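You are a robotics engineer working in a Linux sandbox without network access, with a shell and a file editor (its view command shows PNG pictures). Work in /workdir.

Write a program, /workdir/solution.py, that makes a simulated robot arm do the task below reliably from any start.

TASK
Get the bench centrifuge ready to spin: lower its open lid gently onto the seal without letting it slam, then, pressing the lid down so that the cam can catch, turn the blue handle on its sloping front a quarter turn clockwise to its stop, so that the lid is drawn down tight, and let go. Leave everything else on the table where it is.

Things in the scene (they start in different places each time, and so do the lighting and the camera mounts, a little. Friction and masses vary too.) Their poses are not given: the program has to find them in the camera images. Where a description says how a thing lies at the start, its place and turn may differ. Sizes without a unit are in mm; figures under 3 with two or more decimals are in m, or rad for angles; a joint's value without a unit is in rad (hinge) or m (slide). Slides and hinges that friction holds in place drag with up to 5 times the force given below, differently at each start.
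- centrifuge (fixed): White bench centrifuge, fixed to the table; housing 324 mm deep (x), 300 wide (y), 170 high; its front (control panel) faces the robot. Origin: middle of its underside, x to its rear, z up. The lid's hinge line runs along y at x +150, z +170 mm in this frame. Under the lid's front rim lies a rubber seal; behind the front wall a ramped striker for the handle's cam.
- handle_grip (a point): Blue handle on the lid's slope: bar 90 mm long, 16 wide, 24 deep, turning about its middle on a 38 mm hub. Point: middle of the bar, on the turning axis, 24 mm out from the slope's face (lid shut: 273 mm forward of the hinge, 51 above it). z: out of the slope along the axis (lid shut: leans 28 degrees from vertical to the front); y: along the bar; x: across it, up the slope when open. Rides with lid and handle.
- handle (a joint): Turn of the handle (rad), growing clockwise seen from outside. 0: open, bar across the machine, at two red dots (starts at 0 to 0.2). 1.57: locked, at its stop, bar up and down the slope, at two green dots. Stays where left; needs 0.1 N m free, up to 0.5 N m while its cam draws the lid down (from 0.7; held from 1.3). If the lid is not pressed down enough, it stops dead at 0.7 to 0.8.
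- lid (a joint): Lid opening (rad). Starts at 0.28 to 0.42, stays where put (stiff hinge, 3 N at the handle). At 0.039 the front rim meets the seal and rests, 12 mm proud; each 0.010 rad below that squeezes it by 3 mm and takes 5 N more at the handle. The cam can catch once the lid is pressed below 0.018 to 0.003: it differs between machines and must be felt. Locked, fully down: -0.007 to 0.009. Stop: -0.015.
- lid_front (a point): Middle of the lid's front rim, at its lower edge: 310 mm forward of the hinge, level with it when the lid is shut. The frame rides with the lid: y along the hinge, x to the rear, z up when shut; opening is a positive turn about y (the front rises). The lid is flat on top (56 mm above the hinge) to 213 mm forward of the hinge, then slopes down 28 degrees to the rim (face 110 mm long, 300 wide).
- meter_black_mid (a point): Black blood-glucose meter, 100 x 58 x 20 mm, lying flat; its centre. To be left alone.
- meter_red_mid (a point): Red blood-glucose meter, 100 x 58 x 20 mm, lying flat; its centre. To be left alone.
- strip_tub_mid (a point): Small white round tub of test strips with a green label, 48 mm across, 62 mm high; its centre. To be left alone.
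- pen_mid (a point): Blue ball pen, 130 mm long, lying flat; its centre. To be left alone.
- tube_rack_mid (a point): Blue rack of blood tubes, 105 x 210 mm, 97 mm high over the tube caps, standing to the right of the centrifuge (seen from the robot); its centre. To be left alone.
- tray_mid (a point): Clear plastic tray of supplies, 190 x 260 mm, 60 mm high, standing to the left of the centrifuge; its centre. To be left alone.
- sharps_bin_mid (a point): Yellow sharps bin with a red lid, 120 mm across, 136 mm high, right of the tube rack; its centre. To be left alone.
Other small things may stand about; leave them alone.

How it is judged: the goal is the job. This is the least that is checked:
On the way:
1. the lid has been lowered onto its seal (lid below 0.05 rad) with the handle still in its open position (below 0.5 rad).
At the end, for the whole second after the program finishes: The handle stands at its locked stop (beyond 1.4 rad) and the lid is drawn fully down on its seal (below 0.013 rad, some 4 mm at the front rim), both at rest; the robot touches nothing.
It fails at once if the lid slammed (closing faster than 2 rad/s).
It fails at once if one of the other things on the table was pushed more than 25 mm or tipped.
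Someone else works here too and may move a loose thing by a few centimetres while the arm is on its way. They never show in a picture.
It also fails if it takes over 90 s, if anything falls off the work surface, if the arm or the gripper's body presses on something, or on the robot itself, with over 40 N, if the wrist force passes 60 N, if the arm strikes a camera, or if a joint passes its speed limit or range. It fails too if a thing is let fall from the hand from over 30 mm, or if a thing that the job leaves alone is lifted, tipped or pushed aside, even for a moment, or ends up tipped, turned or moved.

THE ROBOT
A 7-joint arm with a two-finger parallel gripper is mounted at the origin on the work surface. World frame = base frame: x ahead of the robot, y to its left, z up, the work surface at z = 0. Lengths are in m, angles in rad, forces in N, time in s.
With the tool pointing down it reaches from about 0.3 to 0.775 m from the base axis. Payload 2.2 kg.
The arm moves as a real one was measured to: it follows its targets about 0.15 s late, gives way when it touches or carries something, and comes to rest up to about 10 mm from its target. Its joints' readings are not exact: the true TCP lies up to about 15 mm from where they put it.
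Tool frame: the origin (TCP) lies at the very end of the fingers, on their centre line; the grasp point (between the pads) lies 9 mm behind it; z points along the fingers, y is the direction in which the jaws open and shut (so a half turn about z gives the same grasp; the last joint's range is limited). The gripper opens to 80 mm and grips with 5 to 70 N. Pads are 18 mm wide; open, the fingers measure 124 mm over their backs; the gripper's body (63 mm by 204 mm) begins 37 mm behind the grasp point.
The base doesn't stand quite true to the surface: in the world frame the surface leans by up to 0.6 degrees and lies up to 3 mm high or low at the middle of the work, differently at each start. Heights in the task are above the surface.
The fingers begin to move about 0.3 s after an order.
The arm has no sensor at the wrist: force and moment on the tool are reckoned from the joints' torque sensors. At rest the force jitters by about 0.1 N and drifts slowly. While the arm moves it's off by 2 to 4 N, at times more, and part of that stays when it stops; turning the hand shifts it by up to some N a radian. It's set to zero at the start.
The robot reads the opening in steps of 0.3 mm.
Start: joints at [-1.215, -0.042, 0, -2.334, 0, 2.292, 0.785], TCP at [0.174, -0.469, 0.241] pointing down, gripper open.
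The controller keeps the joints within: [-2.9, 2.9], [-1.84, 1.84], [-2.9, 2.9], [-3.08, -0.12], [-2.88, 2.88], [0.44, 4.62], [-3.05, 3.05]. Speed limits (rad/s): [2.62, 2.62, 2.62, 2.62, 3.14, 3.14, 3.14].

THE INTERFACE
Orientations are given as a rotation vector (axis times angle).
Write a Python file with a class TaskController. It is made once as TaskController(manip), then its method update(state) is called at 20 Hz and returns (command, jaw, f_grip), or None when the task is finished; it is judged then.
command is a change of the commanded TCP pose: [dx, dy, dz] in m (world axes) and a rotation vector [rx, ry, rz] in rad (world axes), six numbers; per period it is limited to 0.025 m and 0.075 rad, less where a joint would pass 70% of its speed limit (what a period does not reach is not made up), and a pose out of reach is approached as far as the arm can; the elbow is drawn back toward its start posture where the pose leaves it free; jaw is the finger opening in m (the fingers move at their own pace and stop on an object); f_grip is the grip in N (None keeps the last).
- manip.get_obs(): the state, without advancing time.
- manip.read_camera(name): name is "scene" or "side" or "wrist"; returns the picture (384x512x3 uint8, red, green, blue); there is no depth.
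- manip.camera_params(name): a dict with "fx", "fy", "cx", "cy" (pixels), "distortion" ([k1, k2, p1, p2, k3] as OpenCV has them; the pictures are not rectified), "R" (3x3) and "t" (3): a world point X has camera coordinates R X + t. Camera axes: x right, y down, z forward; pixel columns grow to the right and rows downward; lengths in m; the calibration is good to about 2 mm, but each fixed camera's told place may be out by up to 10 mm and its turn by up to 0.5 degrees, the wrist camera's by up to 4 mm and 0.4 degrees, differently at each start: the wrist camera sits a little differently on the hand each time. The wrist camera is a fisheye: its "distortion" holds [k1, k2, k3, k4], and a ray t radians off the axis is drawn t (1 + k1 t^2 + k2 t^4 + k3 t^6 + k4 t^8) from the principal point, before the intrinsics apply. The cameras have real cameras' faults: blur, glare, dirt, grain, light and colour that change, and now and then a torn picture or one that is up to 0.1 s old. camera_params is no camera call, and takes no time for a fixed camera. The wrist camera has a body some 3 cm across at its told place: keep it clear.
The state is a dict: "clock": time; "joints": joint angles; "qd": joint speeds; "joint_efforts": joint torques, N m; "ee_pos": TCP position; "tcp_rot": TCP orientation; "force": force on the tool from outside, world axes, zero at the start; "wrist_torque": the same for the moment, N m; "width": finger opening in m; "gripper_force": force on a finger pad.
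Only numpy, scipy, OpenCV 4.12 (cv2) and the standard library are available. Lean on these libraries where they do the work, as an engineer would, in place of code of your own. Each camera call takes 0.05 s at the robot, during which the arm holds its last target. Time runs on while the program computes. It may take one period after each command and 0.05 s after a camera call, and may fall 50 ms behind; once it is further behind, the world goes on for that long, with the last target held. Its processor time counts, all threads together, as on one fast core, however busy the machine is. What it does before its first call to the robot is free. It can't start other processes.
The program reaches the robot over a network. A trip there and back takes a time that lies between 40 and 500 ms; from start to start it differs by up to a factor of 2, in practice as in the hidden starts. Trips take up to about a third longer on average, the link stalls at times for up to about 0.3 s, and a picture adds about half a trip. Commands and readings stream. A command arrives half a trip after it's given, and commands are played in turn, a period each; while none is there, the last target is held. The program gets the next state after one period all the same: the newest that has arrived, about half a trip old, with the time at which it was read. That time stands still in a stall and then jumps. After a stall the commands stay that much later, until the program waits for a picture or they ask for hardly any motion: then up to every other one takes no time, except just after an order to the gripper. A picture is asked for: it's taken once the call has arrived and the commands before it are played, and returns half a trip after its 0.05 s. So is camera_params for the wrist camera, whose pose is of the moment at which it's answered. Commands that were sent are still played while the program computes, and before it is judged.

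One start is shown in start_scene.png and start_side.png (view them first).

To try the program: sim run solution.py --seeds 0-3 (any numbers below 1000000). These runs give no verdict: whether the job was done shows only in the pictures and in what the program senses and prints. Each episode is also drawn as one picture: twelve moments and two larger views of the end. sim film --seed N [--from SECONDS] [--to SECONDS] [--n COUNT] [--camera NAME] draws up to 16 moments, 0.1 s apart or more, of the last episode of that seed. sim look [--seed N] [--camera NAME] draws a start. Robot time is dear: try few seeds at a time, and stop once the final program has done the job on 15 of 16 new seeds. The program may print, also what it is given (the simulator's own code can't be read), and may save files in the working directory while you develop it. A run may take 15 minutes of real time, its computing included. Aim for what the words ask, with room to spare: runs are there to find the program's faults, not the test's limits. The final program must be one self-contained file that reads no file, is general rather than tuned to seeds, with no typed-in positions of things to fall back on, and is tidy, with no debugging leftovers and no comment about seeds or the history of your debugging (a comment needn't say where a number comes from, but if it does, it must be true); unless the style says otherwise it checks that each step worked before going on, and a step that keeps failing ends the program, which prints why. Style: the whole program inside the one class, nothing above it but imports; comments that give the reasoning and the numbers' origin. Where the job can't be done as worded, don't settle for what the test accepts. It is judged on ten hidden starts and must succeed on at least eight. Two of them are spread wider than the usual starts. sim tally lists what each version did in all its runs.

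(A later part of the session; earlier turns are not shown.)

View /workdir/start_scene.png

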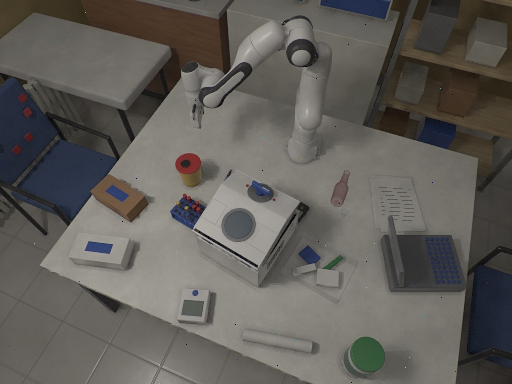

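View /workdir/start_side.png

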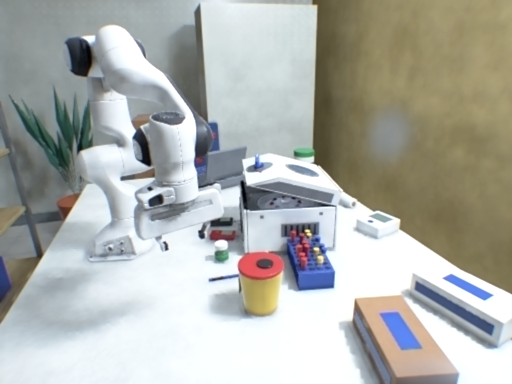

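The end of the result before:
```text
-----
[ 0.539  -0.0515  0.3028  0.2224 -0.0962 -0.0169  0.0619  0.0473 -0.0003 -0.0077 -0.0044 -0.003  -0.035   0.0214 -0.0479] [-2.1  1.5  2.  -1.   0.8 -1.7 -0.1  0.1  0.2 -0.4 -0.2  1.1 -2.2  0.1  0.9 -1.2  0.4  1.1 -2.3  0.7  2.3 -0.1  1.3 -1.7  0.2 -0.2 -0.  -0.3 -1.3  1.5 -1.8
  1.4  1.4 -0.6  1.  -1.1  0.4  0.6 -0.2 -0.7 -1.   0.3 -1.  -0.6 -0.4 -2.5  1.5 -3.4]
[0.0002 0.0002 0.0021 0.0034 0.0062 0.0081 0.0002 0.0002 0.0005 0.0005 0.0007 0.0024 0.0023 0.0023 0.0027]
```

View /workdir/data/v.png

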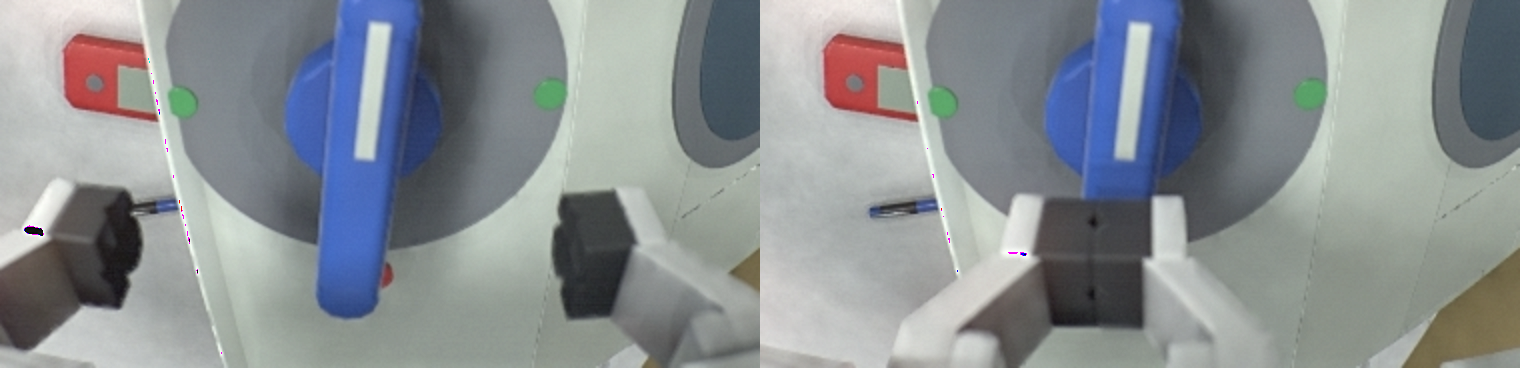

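```bash
cd /workdir; cat > dev/b.py <<'E'
import pickle,numpy as np,cv2
from scipy.spatial.transform import Rotation as Ro
from scipy.optimize import least_squares
from scipy.ndimage import map_coordinates
np.set_printoptions(precision=4,suppress=True,linewidth=160)
l,P=pickle.load(open('data/p1.pkl','rb'))
def proj(p,X):
    K=np.array([[p['fx'],0,p['cx']],[0,p['fy'],p['cy']],[0,0,1]])
    return cv2.fisheye.projectPoints(np.reshape(X,(-1,1,3)).astype(float),cv2.Rodrigues(p['R'])[0],p['t'],K,p['distortion'])[0][:,0]
U={'rl':[(185.698,155.1342),(153.1331,130.3185),(232.5472,115.3774),(155.543,51.8871),(241,113.7867),(236.8102,125.8292)],
'rr':[(340.9155,153.8451),(352.308,126.996),None,(169.3611,214.2431),None,None],
'gu':[(261.7812,94.0104),(249.1595,48.2761),(294.2674,191.6047),(224.4286,134.3839),(316.6552,209.5517),(334.7333,246.5722)],
'gd':[(263.8667,206.8),(253.4696,199.3826),(180.1034,191.7414),(105.3636,139.303),(171.6273,212.2455),(150.9337,250.753)]}
M={'rl':[0,.062,0],'rr':[0,-.062,0],'gu':[.047,0,0],'gd':[-.047,0,0]}
def RR(x): return Ro.from_euler('ZYX',x[3:6])
out=[]
x0=np.array([.539,-.05,.30,.24,-.1,0])
for i in (0,2,3):
    im,p,o=P[i]
    r=least_squares(lambda x:np.r_[np.concatenate([proj(p,x[:3]+RR(x).apply(M[k]))[0]-U[k][i] for k in U if U[k][i]]),(x-x0)[4:]*3],x0);print(r.x,r.fun)
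    x=r.x
    a,b=np.meshgrid(np.arange(-170,170,.5),np.arange(-70,280,.5),indexing='xy')
    d=np.maximum(b-55,0);c,s=np.cos(np.radians(28)),np.sin(np.radians(28))
    X=np.stack([np.minimum(b,55)+d*c,-a,-d*s],-1)/1000
    uv=proj(p,x[:3]+RR(x).apply(X.reshape(-1,3))).reshape(a.shape+(2,)).astype('f4')
    w=cv2.convertScaleAbs(cv2.remap(im,uv[...,0],uv[...,1],cv2.INTER_LINEAR),alpha=1.7)
    for v in (-150,0,150): cv2.line(w,(int((v+170)*2),0),(int((v+170)*2),700),(255,255,0))
    for v in (-55,0,55,100,150,200): cv2.line(w,(0,int((v+70)*2)),(700,int((v+70)*2)),(255,255,0))
    out.append(w)
cv2.imwrite('data/v.png',np.hstack(out)[...,::-1])
E
python3 dev/b.py
```

View /workdir/data/v.png

```text
[ 0.5361 -0.0503  0.3064  0.2726 -0.0722 -0.0387] [-0.0397 -0.1182  0.1005 -0.165   0.0048  0.2153 -0.0663  0.0634  0.0834 -0.1161]
[ 0.5375 -0.0571  0.3082  0.2674 -0.0849 -0.0009] [-0.0027 -0.0016  0.0002  0.003   0.0028 -0.0014  0.0453 -0.0027]
[ 0.5358 -0.0587  0.3047  0.2658 -0.0729 -0.0287] [ 0.1111 -0.135   0.095  -0.0291 -0.173   0.0538 -0.0245  0.1094  0.0812 -0.086 ]
```

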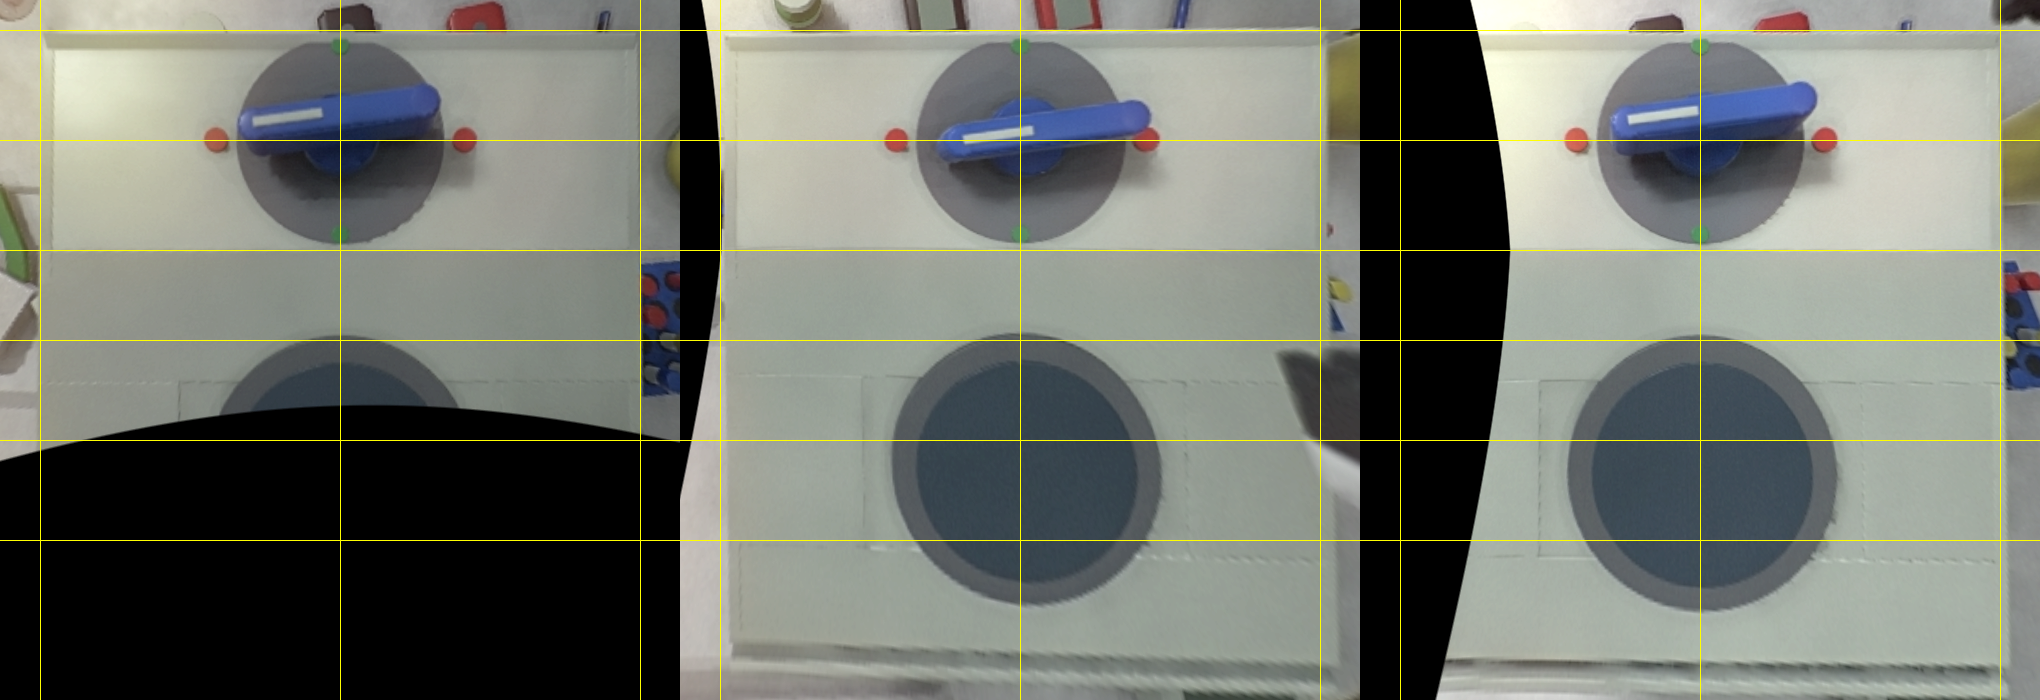

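```bash
cd /workdir; cat > solution.py <<'E'
import cv2
import numpy as np
from scipy.ndimage import gaussian_filter1d, map_coordinates
from scipy.optimize import least_squares
from scipy.spatial.transform import Rotation


class TaskController:
    DT = 0.05
    SLOPE = np.radians(28)
    HINGE = np.array([0.2171, 0.0, -0.1492])
    HINGE_HEIGHT = 0.170
    LID_START = 0.35
    BAR_HALF = np.array([0.008, 0.045, 0.012])
    BAR_MID = 0.024
    LOCKED = 1.57
    DIAL_R, WINDOW_R, WINDOW_BACK, CREASE = 0.052, 0.068, 0.111, 0.055
    RED_AT, RED_R, GREEN_AT, GREEN_R = 0.062, 0.006, 0.047, 0.0045
    TIP_HEIGHT = 0.016

    def __init__(self, manip):
        self.manip = manip
        self.state = manip.get_obs()
        self.target = self._hand()
        self.jaw, self.grip = 0.08, 20.0
        self.mount = np.zeros(3)
        self.steps = self._job()

    def update(self, state):
        self.state = state
        return next(self.steps, None)

    def _job(self):
        dial = self._find_in_scene()
        dial, turn = yield from self._survey(dial)
        yield from self._contact(dial, turn)

    # ---- geometry
    @staticmethod
    def _pose(xyz=(0, 0, 0), rotvec=(0, 0, 0)):
        pose = np.eye(4)
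        pose[:3, :3] = Rotation.from_rotvec(rotvec).as_matrix()
        pose[:3, 3] = xyz
        return pose

    @staticmethod
    def _apply(pose, points):
        return points @ pose[:3, :3].T + pose[:3, 3]

    @staticmethod
    def _gap(a, b):
        return np.r_[b[:3, 3] - a[:3, 3], Rotation.from_matrix(b[:3, :3] @ a[:3, :3].T).as_rotvec()]

    def _shift(self, pose, change):
        out = self._pose(rotvec=change[3:]) @ pose
        out[:3, 3] = pose[:3, 3] + change[:3]
        return out

    def _hand(self):
        return self._pose(self.state["ee_pos"], self.state["tcp_rot"])

    def _swing(self, dial, angle):
        return dial @ self._pose(self.HINGE, (0, angle, 0)) @ self._pose(-self.HINGE)

    def _grasp(self, dial, turn, height):
        return dial @ self._pose((0, 0, height), (0, 0, np.pi / 2 - turn)) @ self._pose(rotvec=(np.pi, 0, 0))

    def _typical_dial(self, x, y, yaw):
        shut = self._pose(rotvec=(0, 0, yaw)) @ self._pose((0, 0, self.HINGE_HEIGHT), (0, -self.SLOPE, 0))
        dial = self._swing(shut @ self._pose(-self.HINGE), self.LID_START)
        dial[:2, 3] = x, y
        return dial

    def _lid_angle(self, dial):
        by_tilt = self.SLOPE - np.arcsin(dial[2, 0])
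        by_height = (np.arcsin((dial[2, 3] - self.HINGE_HEIGHT) / np.linalg.norm(self.HINGE))
                     + self.SLOPE - np.arctan2(-self.HINGE[2], self.HINGE[0]))
        print('lid', by_tilt, by_height)
        return (by_tilt + by_height) / 2

    # ---- vision
    def _picture(self, name):
        image = self.manip.read_camera(name).astype(np.float32)
        par = self.manip.camera_params(name)
        pose = np.eye(4)
        pose[:3, :3], pose[:3, 3] = par["R"], par["t"]
        return {"image": image, "pose": np.linalg.inv(pose), "fisheye": name == "wrist",
                "K": np.array([[par["fx"], 0, par["cx"]], [0, par["fy"], par["cy"]], [0, 0, 1]]),
                "distortion": np.asarray(par["distortion"], float)}

    def _camera(self, view, mount=None):
        if not view["fisheye"]:
            return view["pose"]
        return view["pose"] @ self._pose(self.mount if mount is None else mount)

    def _pixels(self, view, points):
        local = self._apply(np.linalg.inv(self._camera(view)), points).reshape(-1, 1, 3)
        lens = cv2.fisheye if view["fisheye"] else cv2
        uv = lens.projectPoints(local, np.zeros(3), np.zeros(3), view["K"], view["distortion"])[0]
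        return uv.reshape(points.shape[:-1] + (2,)).astype(np.float32)

    def _match(self, view, plane, half, cell, turns, length):
        back, side = 0.05, 0.11
        x, y = np.meshgrid(np.arange(-back, length, cell), np.arange(-side, side, cell), indexing="ij")
        template = np.full(x.shape + (3,), 1.0, np.float32)
        template[np.hypot(x, y) < self.DIAL_R] = 0.55
        template[np.hypot(x - self.CREASE - self.WINDOW_BACK, y) < self.WINDOW_R] = 0.45
        template[np.hypot(x, abs(y) - self.RED_AT) < self.RED_R] = 0.9, 0.3, 0.3
        template[(abs(x) < 1.5 * self.BAR_HALF[0]) & (abs(y) < self.BAR_HALF[1])] = 0.2, 0.3, 0.8
        template = cv2.GaussianBlur(template, (0, 0), 1)
        axis = np.arange(-half, half + cell / 2, cell)
        grid = np.stack(np.meshgrid(axis, axis, [0.0], indexing="ij"), -1)[:, :, 0]
        top = cv2.remap(view["image"], self._pixels(view, self._apply(plane, grid)), None, cv2.INTER_LINEAR)
        best = -1.0, plane
        for turn in turns:
            spin = cv2.getRotationMatrix2D((half / cell, half / cell), -np.degrees(turn), 1)
            turned = cv2.warpAffine(top, spin, top.shape[:2], borderMode=cv2.BORDER_REPLICATE)
            _, score, _, (col, row) = cv2.minMaxLoc(cv2.matchTemplate(turned, template, cv2.TM_CCOEFF_NORMED))
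            if score > best[0]:
                best = score, plane @ self._pose(rotvec=(0, 0, turn)) @ self._pose((axis[row] + back, axis[col] + side, 0))
        return best

    def _find_in_scene(self):
        height = self._typical_dial(0, 0, 0)[2, 3]
        for _ in range(4):
            score, found = self._match(self._picture("scene"), self._pose((0.6, 0, height)), 0.55, 0.005,
                                       np.arange(-0.9, 0.91, 0.06), 0.25)
            print('scene', score, found[:3, 3], np.arctan2(found[1, 0], found[0, 0]))
            if score > 0.5:
                return self._typical_dial(*found[:2, 3], np.arctan2(found[1, 0], found[0, 0]))
        raise RuntimeError("the scene camera does not show the centrifuge's lid")

    def _circles(self):
        grey, red = np.array([1, 1, 1]) / 3, np.array([-1, 1, 0])
        window = self._pose((self.CREASE, 0, 0), (0, self.SLOPE, 0)) @ self._pose((self.WINDOW_BACK, 0, 0))
        circles = [(np.eye(4), self.DIAL_R, np.linspace(-2.6, 2.6, 60), grey),
                   (window, self.WINDOW_R, np.linspace(-3.1, 3.1, 60), grey)]
        around = np.arange(12) * np.pi / 6
        for sign in (-1, 1):
            circles.append((self._pose((0, sign * self.RED_AT, 0)), self.RED_R, around, red))
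            circles.append((self._pose((sign * self.GREEN_AT, 0, 0)), self.GREEN_R, around, -red))
        return circles

    def _edges(self, view, dial, reach):
        found = []
        for frame, radius, angles, weights in self._circles():
            span = min(reach, 0.8 * radius)
            radii = radius + np.linspace(-span, span, 2 * int(span / 0.00025) + 1)
            spokes = np.stack([np.cos(angles), np.sin(angles), 0 * angles], -1)
            uv = self._pixels(view, self._apply(dial @ frame, spokes[:, None] * radii[:, None]))
            profile = map_coordinates(view["image"] @ weights, [uv[..., 1], uv[..., 0]], order=1, cval=np.nan)
            rise = gaussian_filter1d(profile, 3, order=1, mode="nearest")
            peak = np.nan_to_num(rise).argmax(1)
            good = (rise.max(1) > 0.6) & (peak > 2) & (peak < len(radii) - 3)
            points = self._apply(dial @ frame, spokes[good] * radii[peak[good], None])
            found.append((view, frame, radius, self._apply(np.linalg.inv(self._camera(view)), points)))
        return found

    def _misfit(self, edges, dial, mount):
        out = []
        for view, frame, radius, rays in edges:
            camera = np.linalg.inv(dial @ frame) @ self._camera(view, mount)
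            eye, rays = camera[:3, 3], rays @ camera[:3, :3].T
            hits = eye[:2] - rays[:, :2] * eye[2] / rays[:, 2:]
            out.append(np.linalg.norm(hits, axis=1) - radius)
        return out

    def _fit(self, views, guess, reaches, calibrate=False):
        dial, prior = guess, self.mount
        sigma = np.r_[[0.02] * 3, [0.04] * 3, [0.003 if calibrate else 1e-5] * 3]
        x = np.zeros(9)
        for reach in reaches:
            edges = [e for view in views for e in self._edges(view, dial, reach)]

            def residuals(x):
                change = x * sigma
                misfit = np.concatenate(self._misfit(edges, self._shift(guess, change[:6]), prior + change[6:]))
                return np.r_[misfit / (reach / 8), x / 2]

            x = least_squares(residuals, x, loss="cauchy", max_nfev=8).x
            dial, self.mount = self._shift(guess, (x * sigma)[:6]), prior + (x * sigma)[6:]
        hits = np.reshape([np.sum(abs(m) < 0.001) for m in self._misfit(edges, dial, self.mount)], (len(views), -1))
        print('fit', dial[:3, 3].round(4), Rotation.from_matrix(dial[:3, :3]).as_euler('ZYX').round(3), self.mount.round(4), hits.tolist())
        return dial, bool(np.all(hits[:, 0] >= 25) and np.all(hits[:, 2:].sum(1) >= 12))

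    def _bar_angle(self, view, dial):
        image = view["image"] + 5
        blue = np.clip((image[..., 2] - image[..., 0]) / (image[..., 2] + image[..., 0]), 0.1, 0.3) - 0.1
        corners = np.array([(x, y, z) for x in (-1, 1) for y in (-1, 1) for z in (-1, 1)]) * self.BAR_HALF
        turns = np.arange(-0.3, 1.9, 0.015)
        points = np.array([self._apply(dial @ self._pose((0, 0, self.BAR_MID), (0, 0, -t)), corners) for t in turns])
        scores = []
        for uv in self._pixels(view, points):
            mask = np.zeros(blue.shape, np.uint8)
            cv2.fillConvexPoly(mask, cv2.convexHull(np.int32(uv * 16)), 1, shift=4)
            scores.append(cv2.mean(blue, mask)[0] / 0.2)
        scores = gaussian_filter1d(scores, 2)
        print('bar', turns[scores.argmax()], scores.max(), np.median(scores))
        return turns[scores.argmax()], scores.max() > 1.3 * np.median(scores)

    def _survey(self, dial):
        hover = self._grasp(dial, self.LOCKED, 0.17)
        lifted = self.target.copy()
        lifted[2, 3] = hover[2, 3]
        yield from self._move(lifted)
        yield from self._move(hover, speed=0.3)
        yield from self._hold(0.7)
        first = self._picture("wrist")
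        score, dial = self._match(first, dial, 0.16, 0.002, [0.0], 0.055)
        print('wrist', score, dial[:3, 3])
        dial, ok = self._fit([first], dial, (0.016, 0.008, 0.004))
        yield from self._move(hover @ self._pose(rotvec=(0, 0, -self.LOCKED)))
        yield from self._hold(0.7)
        second = self._picture("wrist")
        dial, ok = self._fit([first, second], dial, (0.016, 0.008, 0.004, 0.003), True)
        turn, ok = self._bar_angle(second, dial)
        self.jaw = 0.05
        yield from self._move(self._grasp(dial, turn, 0.075))
        yield from self._hold(0.7)
        view = self._picture("wrist")
        dial, ok = self._fit([view], dial, (0.008, 0.004, 0.003))
        turn, ok = self._bar_angle(view, dial)
        return dial, turn

    # ---- motion
    def _command(self, pose):
        change = self._gap(self.target, pose)
        change /= max(1.0, np.linalg.norm(change[:3]) / 0.024, np.linalg.norm(change[3:]) / 0.07)
        self.target = self._shift(self.target, change)
        return change, self.jaw, self.grip

    def _hold(self, seconds):
        for _ in range(round(seconds / self.DT)):
            yield self._command(self.target)

    def _move(self, goal, speed=0.2, spin=0.8):
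        start, change = self.target, self._gap(self.target, goal)
        seconds = 1.5 * max(np.linalg.norm(change[:3]) / speed, np.linalg.norm(change[3:]) / spin, 0.25)
        for u in np.linspace(0, 1, round(seconds / self.DT) + 1)[1:]:
            yield self._command(self._shift(start, change * u * u * (3 - 2 * u)))

    def _contact(self, dial, turn):
        lid = self._lid_angle(dial)
        goal = self._grasp(dial, turn, self.TIP_HEIGHT)
        yield from self._move(self._shift(self._grasp(dial, turn, self.TIP_HEIGHT+.008),np.zeros(6)), 0.08)
        yield from self._hold(0.7)
        err=self._gap(self._hand(), self.target)
        print('err',err)
        yield from self._move(self._shift(goal, err), 0.08)
        yield from self._hold(0.7)
        print('err',self._gap(self._hand(), goal))
        f0=self.state['force'].copy(); m0=self.state['wrist_torque'].copy()
        self.tag=('grip',dial,lid,turn,f0,m0)
        self.jaw, self.grip = 0.0, 60
        yield from self._hold(1.5)
        self._picture('wrist')
        print('width', self.state['width'], self.state['force']-f0)
        a=0
        arm=np.array([0,0,self.TIP_HEIGHT])-self.HINGE
        tang=np.cross([0,-1,0],arm); L=np.linalg.norm(tang); tang/=L
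        drags=[]
        for i in range(400):
            d=self._swing(dial,-a)
            f=-(self.state['force']-f0)@d[:3,:3]@tang
            if lid-a>.12:
                v=.025
                if a>.08: drags.append(f)
            else:
                e=np.median(drags)+21-f
                v=np.clip(.0006*e,-.01,.012)
                if e<1: break
            a+=v*self.DT/L
            yield self._command(self._shift(self._grasp(self._swing(dial,-a),turn,self.TIP_HEIGHT),err))
        print('drag',np.median(drags),f,lid-a)
        yield from self._hold(0.7)
        self._picture('wrist')
        d=self._swing(dial,-a)
        m0=self.state['wrist_torque'].copy()
        t=turn
        while t<1.72:
            t+=.3*self.DT
            m=(self.state['wrist_torque']-m0)@d[:3,2]
            if m>1.5 or self.state['width']>.021: break
            yield self._command(self._shift(self._grasp(d,t,self.TIP_HEIGHT),err))
        yield from self._hold(0.7)
        self._picture('wrist')
        yield from self._move(self._hand(),.02)
        self.jaw=.05
        yield from self._hold(1.2)
        d=self._swing(dial,-lid)
        yield from self._move(self._grasp(d,self.LOCKED,.15))
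        yield from self._hold(0.7)
        view = self._picture("wrist")
        d, ok = self._fit([view], d, (0.016,0.008, 0.004, 0.003))
        self._lid_angle(d)
        self._bar_angle(view,d)
E
cat > dev/hook.py <<'E'

import pickle, time, os
_Base=TaskController
class TaskController(_Base):
    def __init__(s,m):
        s.log=[];s.pics=[];s.tag=None
        super().__init__(m)
    def _picture(s,n):
        v=super()._picture(n); s.pics.append((n,s.state['clock'],dict(v,image=v['image'].astype('u1')),s.mount.copy())); return v
    def update(s,st):
        r=None
        try:
            r=super().update(st)
            s.log.append((st,s.target.copy(),s.jaw))
        finally:
            if r is None:
                fn='/workdir/data/run_%d.pkl'%time.time_ns(); print(fn)
                pickle.dump(dict(log=s.log,pics=s.pics,tag=s.tag),open(fn,'wb'))
        return r
E
cat > dev/off.py <<'E'
import sys,pickle,time,cv2,numpy as np
sys.path.insert(0,'/workdir')
from solution import TaskController as T
o,d=pickle.load(open('data/p0.pkl','rb')); l,P=pickle.load(open('data/p1.pkl','rb'))
class M:
    def get_obs(s): return o
    def read_camera(s,n): return s.im
    def camera_params(s,n): return s.p
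m=M();c=T(m);m.im,m.p=d['scene']
t=time.process_time();D=c._find_in_scene();print(time.process_time()-t)
V=[]
for x in P: m.im,m.p=x[:2];V.append(c._picture('wrist'))
t=time.process_time();s,D=c._match(V[0],D,.16,.002,[0.],.055);print(s,D[:3,3],time.process_time()-t)
D,ok=c._fit([V[0]],D,(.016,.008,.004));print(time.process_time()-t)
D,ok=c._fit([V[0],V[2]],D,(.016,.008,.004,.003),True);print(time.process_time()-t)
for v in V:
    E,ok=c._fit([v],D,(.016,.008,.004,.003));c._bar_angle(v,E);c._lid_angle(E)
    print([np.median(q).round(4) for q in c._misfit(c._edges(v,E,.003),E,c.mount) if len(q)])
E
python3 dev/off.py
```

```text
scene 0.9035458564758301 [ 0.54051445 -0.04456983  0.28775369] 0.2999999999999988
0.18677041599999988
0.8482792377471924 [ 0.53530931 -0.05455398  0.28664771] 0.010551262000000117
fit [ 0.5359 -0.0504  0.306 ] [ 0.271 -0.076 -0.034] [ 0. -0.  0.] [[57, 20, 12, 12, 12, 12]]
0.057908967000000144
fit [ 0.5406 -0.0533  0.3055] [ 0.271 -0.086 -0.045] [ 0.0041 -0.0037 -0.0011] [[56, 20, 12, 10, 12, 12], [56, 50, 11, 9, 12, 12]]
0.16621674200000003
fit [ 0.5407 -0.0534  0.3056] [ 0.271 -0.077 -0.036] [ 0.0041 -0.0037 -0.0011] [[57, 21, 12, 12, 12, 12]]
bar 0.1500000000000004 0.6612418933784174 0.4181623517697596
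lid 0.4114596967429385 0.42745522016552306
[np.float64(0.0), np.float64(0.0), np.float64(-0.0002), np.float64(-0.0005), np.float64(-0.0002), np.float64(-0.0004)]
fit [ 0.5397 -0.0488  0.3067] [ 0.277 -0.097 -0.038] [ 0.0041 -0.0037 -0.0011] [[58, 0, 12, 12, 12, 12]]
bar 0.12000000000000038 0.6828466832360565 0.3692086509668196
lid 0.39126778706505344 0.43219863100216327
[np.float64(-0.0), np.float64(-0.0), np.float64(-0.0004), np.float64(-0.0), np.float64(-0.0001)]
fit [ 0.5406 -0.0533  0.3052] [ 0.27  -0.086 -0.046] [ 0.0041 -0.0037 -0.0011] [[56, 54, 11, 9, 12, 12]]
bar 0.1500000000000004 0.7042033469082185 0.36989215002532394
lid 0.4022708678751082 0.4257423836970582
[np.float64(0.0), np.float64(-0.0001), np.float64(-0.0002), np.float64(-0.0005), np.float64(-0.0003), np.float64(-0.0002)]
fit [ 0.5386 -0.0542  0.3035] [ 0.269 -0.081 -0.043] [ 0.0041 -0.0037 -0.0011] [[56, 59, 12, 8, 12, 12]]
bar 0.16500000000000042 0.7069899269120761 0.4351147216686133
lid 0.4072064911321952 0.4178448800617367
[np.float64(0.0), np.float64(-0.0002), np.float64(-0.0001), np.float64(-0.0004), np.float64(-0.0001), np.float64(-0.0003)]
fit [ 0.5398 -0.0497  0.3057] [ 0.277 -0.09  -0.046] [ 0.0041 -0.0037 -0.0011] [[56, 48, 5, 11, 12, 12]]
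bar 0.1350000000000004 0.7459849941687346 0.35121289144028756
lid 0.3988205749043879 0.4277667932521101
[np.float64(0.0), np.float64(-0.0001), np.float64(0.0001), np.float64(-0.0002), np.float64(-0.0001), np.float64(-0.0003)]
fit [ 0.5395 -0.047   0.3059] [ 0.282 -0.093 -0.045] [ 0.0041 -0.0037 -0.0011] [[56, 45, 3, 10, 12, 12]]
bar 0.12000000000000038 0.7469754694723093 0.3287673168942889
lid 0.3960842822337584 0.4284480251822951
[np.float64(0.0), np.float64(0.0), np.float64(0.0001), np.float64(-0.0004), np.float64(0.0), np.float64(-0.0003)]
fit [ 0.5395 -0.047   0.3059] [ 0.282 -0.093 -0.046] [ 0.0041 -0.0037 -0.0011] [[46, 46, 4, 10, 12, 12]]
bar 0.12000000000000038 0.7438472197542454 0.3267131344856178
lid 0.3961876265450212 0.428658555556491
[np.float64(0.0), np.float64(0.0), np.float64(0.0002), np.float64(-0.0004), np.float64(0.0), np.float64(-0.0003)]
fit [ 0.5395 -0.047   0.3058] [ 0.282 -0.093 -0.046] [ 0.0041 -0.0037 -0.0011] [[48, 45, 0, 9, 12, 12]]
bar 0.12000000000000038 0.5145565128510061 0.2791531759148387
lid 0.39598555254434925 0.4283120390360535
[np.float64(0.0), np.float64(0.0), np.float64(-0.0002), np.float64(0.0), np.float64(-0.0004)]
```

```bash
cd /workdir; cat > dev/plot.py <<'E'
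import sys,pickle,glob,numpy as np,cv2
sys.path.insert(0,'/workdir')
from scipy.spatial.transform import Rotation as Ro
np.set_printoptions(precision=1,suppress=True,linewidth=200,floatmode='fixed',sign=' ')
fs=sorted(glob.glob('data/run_*.pkl'));d=pickle.load(open(fs[int(sys.argv[1])],'rb'));step=int(sys.argv[2])
_,dial,lid,turn,f0,m0=d['tag']
H=np.array([0.2171,0,-0.1492]);hw=dial[:3,:3]@H+dial[:3,3];ay=dial[:3,1]
def co(p,R):
    r=dial[:3,:3].T@(p-hw);a=np.arctan2(r[2],-r[0])-np.arctan2(.016-H[2],H[0])
    D=dial[:3,:3]@Ro.from_rotvec([0,a,0]).as_matrix();x=D.T@R
    return lid+a,np.hypot(r[0],r[2])-np.hypot(.016-H[2],H[0]),r[1],np.arctan2(x[0,0],x[1,0]),x[:2,2],D
t0=float(sys.argv[3]) if len(sys.argv)>3 else 0
print('t | cmd lid,rad,y,turn | lid,rad,y,turn,tilt | F tang,rad,y | M | width gf')
f=lambda v,n=1,w=5:' '.join('%*.*f'%(w,n,x) for x in v)
for st,T,j in d['log'][::step]:
    if st['clock']<t0: continue
    c=co(T[:3,3],T[:3,:3]);m=co(st['ee_pos'],Ro.from_rotvec(st['tcp_rot']).as_matrix());D=m[5]
    F=D.T@(st['force']-f0);M=D.T@(st['wrist_torque']-m0)
    print('%5.2f|%6.3f %s %5.2f|%6.3f %s %5.2f %s|%s|%s|%4.1f %4.1f'%(st['clock'],c[0],f([c[1]*1e3,c[2]*1e3]),c[3],m[0],f([m[1]*1e3,m[2]*1e3]),m[3],f(m[4],2),f([F@[.605,0,.796],F@[-.796,0,.605],F[1]]),f(M,2),st['width']*1e3,st['gripper_force']))
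ims=[p[2]['image'] for p in d['pics']];ims+=[0*ims[0]]*(-len(ims)%4)
cv2.imwrite('data/v.png',np.vstack([np.hstack(ims[i:i+4]) for i in range(0,len(ims),4)])[...,::-1])
E
cat > dev/go.sh <<'E'
cd /workdir; cat solution.py dev/hook.py > dev/logged.py; sim run dev/logged.py --seeds $1
E
sh dev/go.sh 1; python3 dev/plot.py -1 5 14
```

View /workdir/data/v.png

```text
seed 1: ran (42.68 s, 0.57 s of it while the program computed)
  peaks (forces smoothed over 0.04 s; joint_speed as a share of its limit): {'wrist_N': 30.17, 'joint_speed': 0.63}
  printed:
    scene 0.9035458564758301 [ 0.54051445 -0.04456983  0.28775369] 0.2999999999999988
    wrist 0.8429359197616577 [ 0.53530931 -0.05455398  0.28664771]
    fit [ 0.5351 -0.0498  0.3053] [ 0.274 -0.071 -0.028] [ 0. -0.  0.] [[57, 24, 12, 10, 12, 12]]
    fit [ 0.5395 -0.0523  0.3056] [ 0.273 -0.088 -0.045] [ 0.0038 -0.0035 -0.0011] [[59, 23, 12, 10, 12, 12], [56, 47, 8, 9, 12, 12]]
    bar 0.12000000000000038 0.7294193339714367 0.35604266629224446
    fit [ 0.5392 -0.0485  0.3056] [ 0.279 -0.09  -0.045] [ 0.0038 -0.0035 -0.0011] [[56, 50, 7, 10, 12, 11]]
    bar 0.1500000000000004 0.7369196575727603 0.36041648077013966
    lid 0.3986693839335052 0.42744392237854645
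    err [ 0.00211469  0.00071921  0.00034273 -0.02014921 -0.01729231 -0.00881817]
    err [ 3.42273526e-04 -3.18165573e-04 -3.81620564e-04 -9.66432664e-05
     -1.26640919e-04  5.21262038e-04]
    width 0.015812999999999997 [-2.07907329 -0.04068432  0.59313182]
    drag 4.3241323763235595 25.083404457563102 -0.0883661855526956
    fit [ 0.5075 -0.0542  0.2084] [ 0.299 -0.46  -0.051] [ 0.0038 -0.0035 -0.0011] [[59, 27, 12, 2, 12, 12]]
    lid 0.028641361522087128 0.03290571656398211
    bar 1.5900000000000016 0.7089640939072042 0.33419947210477363
    /workdir/data/run_1799222502607237816.pkl
seed 1 drawn, picture: /workdir/pics/film_3_1.png
1 run
t | cmd lid,rad,y,turn | lid,rad,y,turn,tilt | F tang,rad,y | M | width gf
14.02| 0.421  -0.7   0.1  0.16| 0.431   6.6  -0.0  0.14  0.01  0.02|  1.1  -0.4  -0.6| 0.00 -0.05 -0.09|49.9  0.0
14.27| 0.419  -1.7   0.1  0.16| 0.427   4.9  -0.1  0.15  0.01  0.02|  1.3  -0.3  -0.5| 0.02 -0.05 -0.08|49.9  0.0
14.47| 0.419  -1.7   0.1  0.16| 0.414   1.0   0.6  0.15 -0.00  0.00| -0.2  -0.1  -0.3|-0.01 -0.00 -0.01|49.9  0.0
14.77| 0.419  -1.7   0.1  0.16| 0.414   0.4   0.4  0.15  0.00  0.00|  0.1  -0.2  -0.1| 0.01  0.00 -0.01|49.9  0.0
15.02| 0.419  -1.7   0.1  0.16| 0.414   0.4   0.4  0.15  0.00  0.00| -0.0  -0.1  -0.3|-0.01 -0.00 -0.00|49.9  0.0
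15.25| 0.419  -1.7   0.1  0.16| 0.414   0.4   0.4  0.15  0.00  0.00| -0.1  -0.2   0.0|-0.00  0.01  0.00|49.9  0.0
15.52| 0.419  -1.7   0.1  0.16| 0.414   0.4   0.4  0.15  0.00 -0.00| -0.1  -0.2  -0.2|-0.02  0.01  0.00|36.6  0.0
15.75| 0.419  -1.7   0.1  0.16| 0.414   0.2   0.3  0.15  0.00 -0.00|  1.0   3.0   0.1| 0.00  0.33  0.25|15.8 59.8
15.97| 0.419  -1.7   0.1  0.16| 0.414   0.2   0.3  0.15  0.00 -0.00| -0.6   1.8   0.7| 0.12  0.31  0.18|15.8 59.8
16.26| 0.419  -1.7   0.1  0.16| 0.414   0.2   0.3  0.15  0.00 -0.00| -0.5   2.0   0.5| 0.12  0.29  0.19|15.8 59.8
16.98| 0.400  -1.7   0.1  0.16| 0.414   0.2   0.3  0.15  0.00 -0.00| -0.7   1.8   0.5| 0.12  0.30  0.20|15.8 59.8
17.20| 0.377  -1.8   0.1  0.16| 0.412   0.1   0.4  0.15 -0.00 -0.00|  1.7   7.1   0.5| 0.06  0.94  0.22|15.8 59.8
17.47| 0.354  -1.8   0.1  0.16| 0.395   0.0   0.7  0.15 -0.01 -0.01|  3.4   6.6   1.2| 0.50  0.72  0.17|15.8 59.9
17.70| 0.331  -1.8   0.1  0.16| 0.373  -0.0   1.2  0.15 -0.01 -0.01|  3.0   6.2   2.5| 0.83  0.63  0.20|15.8 59.9
17.98| 0.308  -1.9   0.1  0.15| 0.348  -0.1   1.9  0.15 -0.01 -0.02|  3.9   6.9   3.5| 1.29  0.50  0.20|15.8 60.0
18.23| 0.285  -1.9   0.1  0.15| 0.323  -0.2   2.5  0.15 -0.01 -0.02|  4.3   7.3   2.3| 1.39  0.49  0.15|15.8 60.0
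18.48| 0.262  -1.9   0.1  0.15| 0.299  -0.2   3.0  0.15 -0.01 -0.02|  4.1   7.6   3.2| 1.47  0.52  0.16|15.8 60.0
18.73| 0.239  -1.9   0.1  0.15| 0.276  -0.3   3.6  0.15 -0.01 -0.02|  3.8   6.9   3.2| 1.48  0.52  0.08|15.8 60.0
18.94| 0.216  -2.0   0.1  0.15| 0.256  -0.4   4.1  0.15 -0.01 -0.02|  4.1   7.1   3.1| 1.55  0.51  0.07|15.8 60.0
19.23| 0.192  -2.0   0.1  0.15| 0.228  -0.5   4.8  0.15 -0.02 -0.02|  4.4   7.0   4.3| 1.73  0.46  0.05|15.8 60.0
19.48| 0.169  -2.0   0.1  0.15| 0.204  -0.6   5.3  0.15 -0.02 -0.02|  4.1   6.3   4.7| 1.77  0.46  0.02|15.8 60.1
19.70| 0.146  -2.0   0.1  0.15| 0.183  -0.7   5.9  0.15 -0.02 -0.01|  4.1   7.6   5.5| 1.87  0.40  0.13|15.8 60.1
19.97| 0.123  -2.1   0.1  0.15| 0.161  -0.8   6.5  0.15 -0.01 -0.01|  3.3   3.7   5.0| 1.70  0.07  0.06|15.8 60.0
20.22| 0.112  -2.1   0.1  0.15| 0.144  -0.8   7.0  0.15 -0.00 -0.01|  1.9  -0.8   4.0| 1.47 -0.31  0.11|15.8 59.8
20.48| 0.101  -2.1   0.1  0.15| 0.124  -1.0   7.5  0.15 -0.00 -0.01|  1.3  -1.1   4.3| 1.40 -0.20  0.06|15.8 59.9
20.73| 0.090  -2.1   0.1  0.15| 0.114  -1.0   7.7  0.15 -0.00 -0.01|  2.4  -0.5   3.5| 1.47 -0.23  0.03|15.8 59.8
20.98| 0.079  -2.1   0.1  0.15| 0.103  -1.1   7.9  0.15 -0.00 -0.01|  2.4  -0.8   3.8| 1.43 -0.20  0.00|15.8 59.8
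21.23| 0.068  -2.1   0.1  0.15| 0.092  -1.2   8.1  0.15  0.00 -0.01|  1.8  -1.3   3.3| 1.31 -0.17 -0.03|15.8 59.8
21.48| 0.057  -2.1   0.1  0.15| 0.081  -1.3   8.3  0.15  0.00 -0.01|  2.3  -0.6   4.5| 1.37 -0.15  0.02|15.8 59.8
21.72| 0.046  -2.1   0.1  0.15| 0.070  -1.3   8.5  0.15  0.00 -0.00|  2.2  -0.7   4.6| 1.33 -0.11  0.01|15.8 59.8
21.98| 0.035  -2.1   0.1  0.15| 0.060  -1.4   8.7  0.15  0.00 -0.00|  2.9   0.4   4.8| 1.29  0.00  0.05|15.8 59.8
22.23| 0.023  -2.1   0.1  0.15| 0.055  -1.4   8.8  0.15  0.01  0.00|  4.8   0.3   4.4| 1.22  0.20  0.02|15.8 59.8
22.47| 0.013  -2.1   0.1  0.15| 0.049  -1.4   8.8  0.15  0.02  0.00|  6.6   1.3   4.6| 1.14  0.43  0.02|15.8 59.8
22.73| 0.003  -2.2   0.1  0.15| 0.043  -1.4   8.9  0.15  0.03  0.01|  8.5   1.8   5.1| 1.10  0.68  0.05|15.8 60.0
22.97|-0.006  -2.2   0.1  0.15| 0.037  -1.4   8.9  0.15  0.04  0.01| 10.1   1.1   5.0| 1.06  0.59  0.06|15.8 60.3
23.23|-0.013  -2.2   0.1  0.15| 0.032  -1.4   9.0  0.15  0.05  0.01| 11.6  -0.7   4.0| 0.95  0.41  0.06|15.8 60.7
23.48|-0.021  -2.2   0.1  0.15| 0.029  -1.5   9.0  0.15  0.06  0.01| 12.8   0.3   4.1| 0.97  0.52  0.09|15.8 61.1
23.73|-0.027  -2.2   0.1  0.15| 0.025  -1.5   9.0  0.15  0.06  0.01| 13.3   0.2   4.0| 0.95  0.48  0.12|15.8 61.5
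23.98|-0.033  -2.2   0.1  0.15| 0.022  -1.5   8.9  0.15  0.07  0.01| 14.5   1.4   4.5| 1.00  0.61  0.15|15.8 61.9
24.23|-0.039  -2.2   0.1  0.15| 0.020  -1.6   8.8  0.14  0.08  0.01| 15.6   3.0   4.7| 1.10  0.65  0.21|16.1 62.3
24.45|-0.044  -2.2   0.1  0.15| 0.018  -1.5   8.8  0.14  0.09  0.01| 14.9  -0.5   4.8| 1.04  0.04  0.22|16.1 62.4
24.73|-0.049  -2.2   0.1  0.15| 0.016  -1.5   8.7  0.14  0.09  0.01| 16.8   3.1   5.5| 1.21  0.61  0.27|16.1 63.3
24.98|-0.054  -2.2   0.1  0.15| 0.014  -1.6   8.7  0.14  0.10  0.01| 17.2   3.8   4.9| 1.15  0.61  0.25|16.3 63.5
25.23|-0.057  -2.2   0.1  0.15| 0.012  -1.7   8.7  0.14  0.10  0.01| 19.3   6.7   5.5| 1.32  0.76  0.24|16.3 63.6
25.48|-0.061  -2.2   0.1  0.15| 0.012  -1.6   8.7  0.14  0.11  0.00| 18.7   4.6   4.5| 1.10  0.64  0.21|16.3 64.2
25.73|-0.064  -2.2   0.1  0.15| 0.010  -1.6   8.6  0.14  0.11  0.00| 18.4   3.5   3.9| 1.02  0.57  0.17|16.3 64.6
25.98|-0.067  -2.2   0.1  0.14| 0.009  -1.7   8.6  0.14  0.12  0.00| 19.7   4.9   4.6| 1.12  0.55  0.16|16.6 64.6
26.20|-0.070  -2.2   0.1  0.14| 0.008  -1.6   8.6  0.14  0.12  0.00| 19.8   5.5   4.8| 1.13  0.59  0.24|16.6 64.9
26.47|-0.073  -2.2   0.1  0.14| 0.006  -1.7   8.5  0.14  0.12  0.00| 19.1   5.7   4.5| 1.12  0.62  0.21|16.6 64.5
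26.72|-0.076  -2.2   0.1  0.14| 0.006  -1.7   8.5  0.14  0.13  0.00| 20.3   5.8   4.6| 1.16  0.50  0.21|16.6 65.0
26.98|-0.078  -2.2   0.1  0.14| 0.005  -1.6   8.5  0.14  0.13 -0.00| 20.7   6.3   4.4| 1.19  0.53  0.24|16.6 65.5
27.23|-0.080  -2.2   0.1  0.14| 0.004  -1.6   8.5  0.14  0.13 -0.00| 21.2   6.4   4.1| 1.20  0.55  0.23|16.6 65.9
27.48|-0.083  -2.2   0.1  0.14| 0.004  -1.7   8.4  0.14  0.13 -0.00| 20.9   6.5   4.6| 1.21  0.41  0.27|16.8 65.4
27.73|-0.085  -2.2   0.1  0.14| 0.004  -1.6   8.4  0.14  0.14 -0.00| 21.5   7.0   4.7| 1.24  0.42  0.26|16.8 65.9
27.93|-0.086  -2.2   0.1  0.14| 0.004  -1.6   8.4  0.14  0.14 -0.00| 22.0   7.1   5.0| 1.27  0.44  0.27|16.8 66.3
28.23|-0.087  -2.2   0.1  0.14| 0.004  -1.7   8.3  0.14  0.14 -0.00| 21.9   7.0   4.9| 1.26  0.34  0.26|16.8 65.7
28.48|-0.087  -2.2   0.1  0.14| 0.004  -1.7   8.3  0.14  0.14 -0.01| 22.5   7.4   4.8| 1.30  0.33  0.24|16.8 66.1
28.73|-0.087  -2.2   0.1  0.14| 0.004  -1.7   8.3  0.14  0.14 -0.01| 22.3   7.3   4.8| 1.28  0.35  0.25|16.8 66.1
29.49|-0.087  -2.2   0.1  0.20| 0.004  -1.7   8.3  0.14  0.14 -0.01| 22.2   7.1   4.8| 1.28  0.33  0.24|16.8 66.1
29.77|-0.087  -2.2   0.1  0.28| 0.004  -1.6   8.2  0.15  0.15 -0.01| 22.3   7.4   5.4| 1.31  0.33  0.49|16.8 66.3
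30.02|-0.087  -2.2   0.1  0.35| 0.003  -1.6   8.2  0.19  0.15 -0.01| 22.6   8.8   5.5| 1.36  0.47  0.63|16.8 66.4
30.26|-0.087  -2.2   0.1  0.43| 0.003  -1.5   8.2  0.26  0.15 -0.01| 23.0   9.7   7.0| 1.47  0.65  0.70|16.8 66.2
30.52|-0.087  -2.2   0.1  0.50| 0.003  -1.5   8.2  0.34  0.15 -0.01| 23.7  10.0   8.0| 1.53  0.83  0.72|16.8 65.9
30.76|-0.087  -2.2   0.1  0.58| 0.003  -1.4   8.3  0.41  0.15 -0.01| 23.5  10.4   8.2| 1.56  0.91  0.76|16.8 65.5
31.02|-0.087  -2.2   0.1  0.65| 0.002  -1.3   8.3  0.48  0.14 -0.01| 24.2  11.1   7.0| 1.61  0.90  0.70|16.8 65.0
31.27|-0.087  -2.2   0.1  0.73| 0.002  -1.3   8.4  0.55  0.14 -0.01| 24.5  11.7   6.1| 1.59  0.63  0.70|16.8 63.6
31.52|-0.087  -2.2   0.1  0.80| 0.002  -1.2   8.4  0.63  0.14 -0.01| 24.6  12.9   6.7| 1.75  0.70  0.73|16.8 62.9
31.77|-0.087  -2.2   0.1  0.88| 0.002  -1.2   8.5  0.70  0.14 -0.01| 24.2  11.9   6.3| 1.54  0.44  0.76|16.8 61.7
32.02|-0.087  -2.2   0.1  0.95| 0.002  -1.2   8.5  0.78  0.14 -0.01| 24.8  11.1   7.6| 1.75  0.09  0.74|16.6 60.8
32.27|-0.087  -2.2   0.1  1.03| 0.002  -1.1   8.6  0.85  0.14 -0.01| 24.5  12.8   6.7| 1.76  0.37  0.72|16.6 60.3
32.51|-0.087  -2.2   0.1  1.10| 0.002  -1.1   8.7  0.92  0.14 -0.01| 24.0  11.3   6.8| 1.67 -0.01  0.77|16.6 59.6
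32.77|-0.087  -2.2   0.1  1.18| 0.001  -1.1   8.8  1.00  0.14 -0.01| 24.0  11.8   6.9| 1.74 -0.03  0.75|16.6 59.2
33.02|-0.087  -2.2   0.1  1.25| 0.001  -1.1   8.9  1.08  0.14 -0.01| 23.5  11.5   6.1| 1.68 -0.03  0.71|16.3 59.0
33.27|-0.087  -2.2   0.1  1.33| 0.001  -1.1   8.9  1.15  0.14 -0.01| 23.9  11.9   6.6| 1.72 -0.10  0.72|16.3 58.7
33.51|-0.087  -2.2   0.1  1.40| 0.001  -1.1   9.1  1.22  0.14 -0.01| 23.7  11.0   6.5| 1.73 -0.31  0.70|16.1 58.9
33.77|-0.087  -2.2   0.1  1.48| 0.001  -1.1   9.1  1.31  0.14 -0.01| 23.8  11.0   6.5| 1.73 -0.18  0.69|16.1 58.7
34.02|-0.087  -2.2   0.1  1.55| 0.001  -1.1   9.2  1.38  0.14 -0.01| 22.6  10.1   5.6| 1.66 -0.15  0.64|16.1 58.8
34.27|-0.087  -2.2   0.1  1.63| 0.001  -1.2   9.4  1.46  0.14 -0.01| 23.2   9.9   6.0| 1.70 -0.31  0.64|15.8 59.0
34.52|-0.087  -2.2   0.1  1.70| 0.001  -1.2   9.5  1.53  0.14 -0.01| 23.4  11.1   5.2| 1.49 -0.16  0.61|15.8 59.1
34.77|-0.087  -2.2   0.1  1.72| 0.000  -1.2   9.5  1.60  0.14 -0.01| 22.0  10.4   5.4| 1.34 -0.02  1.03|15.8 59.6
35.02|-0.087  -2.2   0.1  1.72| 0.000  -1.2   9.5  1.63  0.14 -0.01| 22.3   9.1   4.3| 1.09 -0.16  1.62|16.1 61.2
35.26|-0.087  -2.2   0.1  1.72| 0.000  -1.2   9.5  1.63  0.14 -0.01| 22.2   9.3   4.6| 1.10 -0.16  1.65|16.1 61.2
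35.99|-0.082  -2.2   0.5  1.71| 0.000  -1.2   9.5  1.63  0.14 -0.01| 22.4   9.4   4.4| 1.09 -0.17  1.66|16.1 61.2
36.24|-0.072  -2.2   1.7  1.70| 0.000  -1.2   9.5  1.63  0.14 -0.01| 22.1   9.3   4.3| 1.04 -0.15  1.65|16.1 61.2
36.48|-0.057  -2.1   3.3  1.69| 0.000  -1.2   9.6  1.63  0.14 -0.01| 20.6   8.4   3.4| 0.83 -0.07  1.61|16.1 61.2
36.73|-0.040  -1.9   5.2  1.67| 0.001  -1.2   9.6  1.63  0.14 -0.01| 19.8   7.3   2.1| 0.59 -0.08  1.56|16.1 61.1
36.98|-0.023  -1.6   7.0  1.66| 0.002  -1.2   9.7  1.63  0.14 -0.01| 19.0   8.4   0.9| 0.46  0.16  1.47|16.1 61.0
37.23|-0.010  -1.4   8.4  1.64| 0.006  -1.3   9.6  1.62  0.15 -0.01| 15.9   9.8   1.2| 0.50  0.93  1.29|15.8 60.4
37.49|-0.001  -1.2   9.3  1.63| 0.011  -1.4   9.6  1.62  0.16 -0.01| 12.5   7.4   0.3| 0.30  1.11  1.06|15.8 59.9
37.73| 0.000  -1.2   9.5  1.63| 0.014  -1.4   9.6  1.61  0.16 -0.01| 10.6   6.2  -0.2| 0.20  1.23  0.92|15.8 59.7
37.98| 0.000  -1.2   9.5  1.63| 0.016  -1.4   9.6  1.61  0.17 -0.01| 10.3   6.0  -0.3| 0.19  1.19  0.86|15.8 59.7
38.24| 0.000  -1.2   9.5  1.63| 0.014  -1.3   9.6  1.61  0.16 -0.01|  0.6  -2.5  -3.0|-0.27  0.64  0.04|19.8  0.3
38.48| 0.000  -1.2   9.5  1.63| 0.007   0.3   6.6  1.62  0.15 -0.02|  1.0  -3.3  -3.5|-0.27  0.69  0.05|42.4  0.0
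38.72| 0.000  -1.2   9.5  1.63|-0.003   0.5   7.2  1.62  0.14 -0.01|  1.8  -3.3  -3.1|-0.27  0.62  0.10|49.9  0.0
38.92| 0.024   3.9   8.9  1.63|-0.003   0.5   7.2  1.62  0.14 -0.01|  1.7  -3.2  -3.1|-0.27  0.63  0.10|49.9  0.0
39.24| 0.124  30.2   6.2  1.61|-0.003   0.5   7.2  1.62  0.14 -0.01|  1.8  -3.2  -3.1|-0.28  0.62  0.10|49.9  0.0
39.48| 0.228  66.7   2.7  1.59|-0.001  -0.1   7.0  1.62  0.14 -0.01|  0.7  -2.3  -2.5|-0.24  0.67  0.12|49.9  0.0
39.74| 0.287  93.8   0.3  1.57| 0.086   5.2  -3.5  1.60  0.20 -0.03| -1.5  -3.3  -2.5|-0.26  0.76  0.07|49.9  0.0
39.99| 0.293  96.9   0.0  1.57| 0.224  41.0  -4.6  1.58  0.30 -0.01|  0.3  -3.5  -2.1|-0.22  0.70  0.11|49.9  0.0
40.24| 0.293  96.9   0.0  1.57| 0.293  81.3  -3.8  1.57  0.33  0.00|  1.4  -1.6  -2.2|-0.26  0.56  0.06|49.9  0.0
40.48| 0.293  96.9   0.0  1.57| 0.298  92.2  -2.0  1.56  0.31  0.00|  1.3  -2.9  -2.4|-0.28  0.54  0.07|49.9  0.0
```

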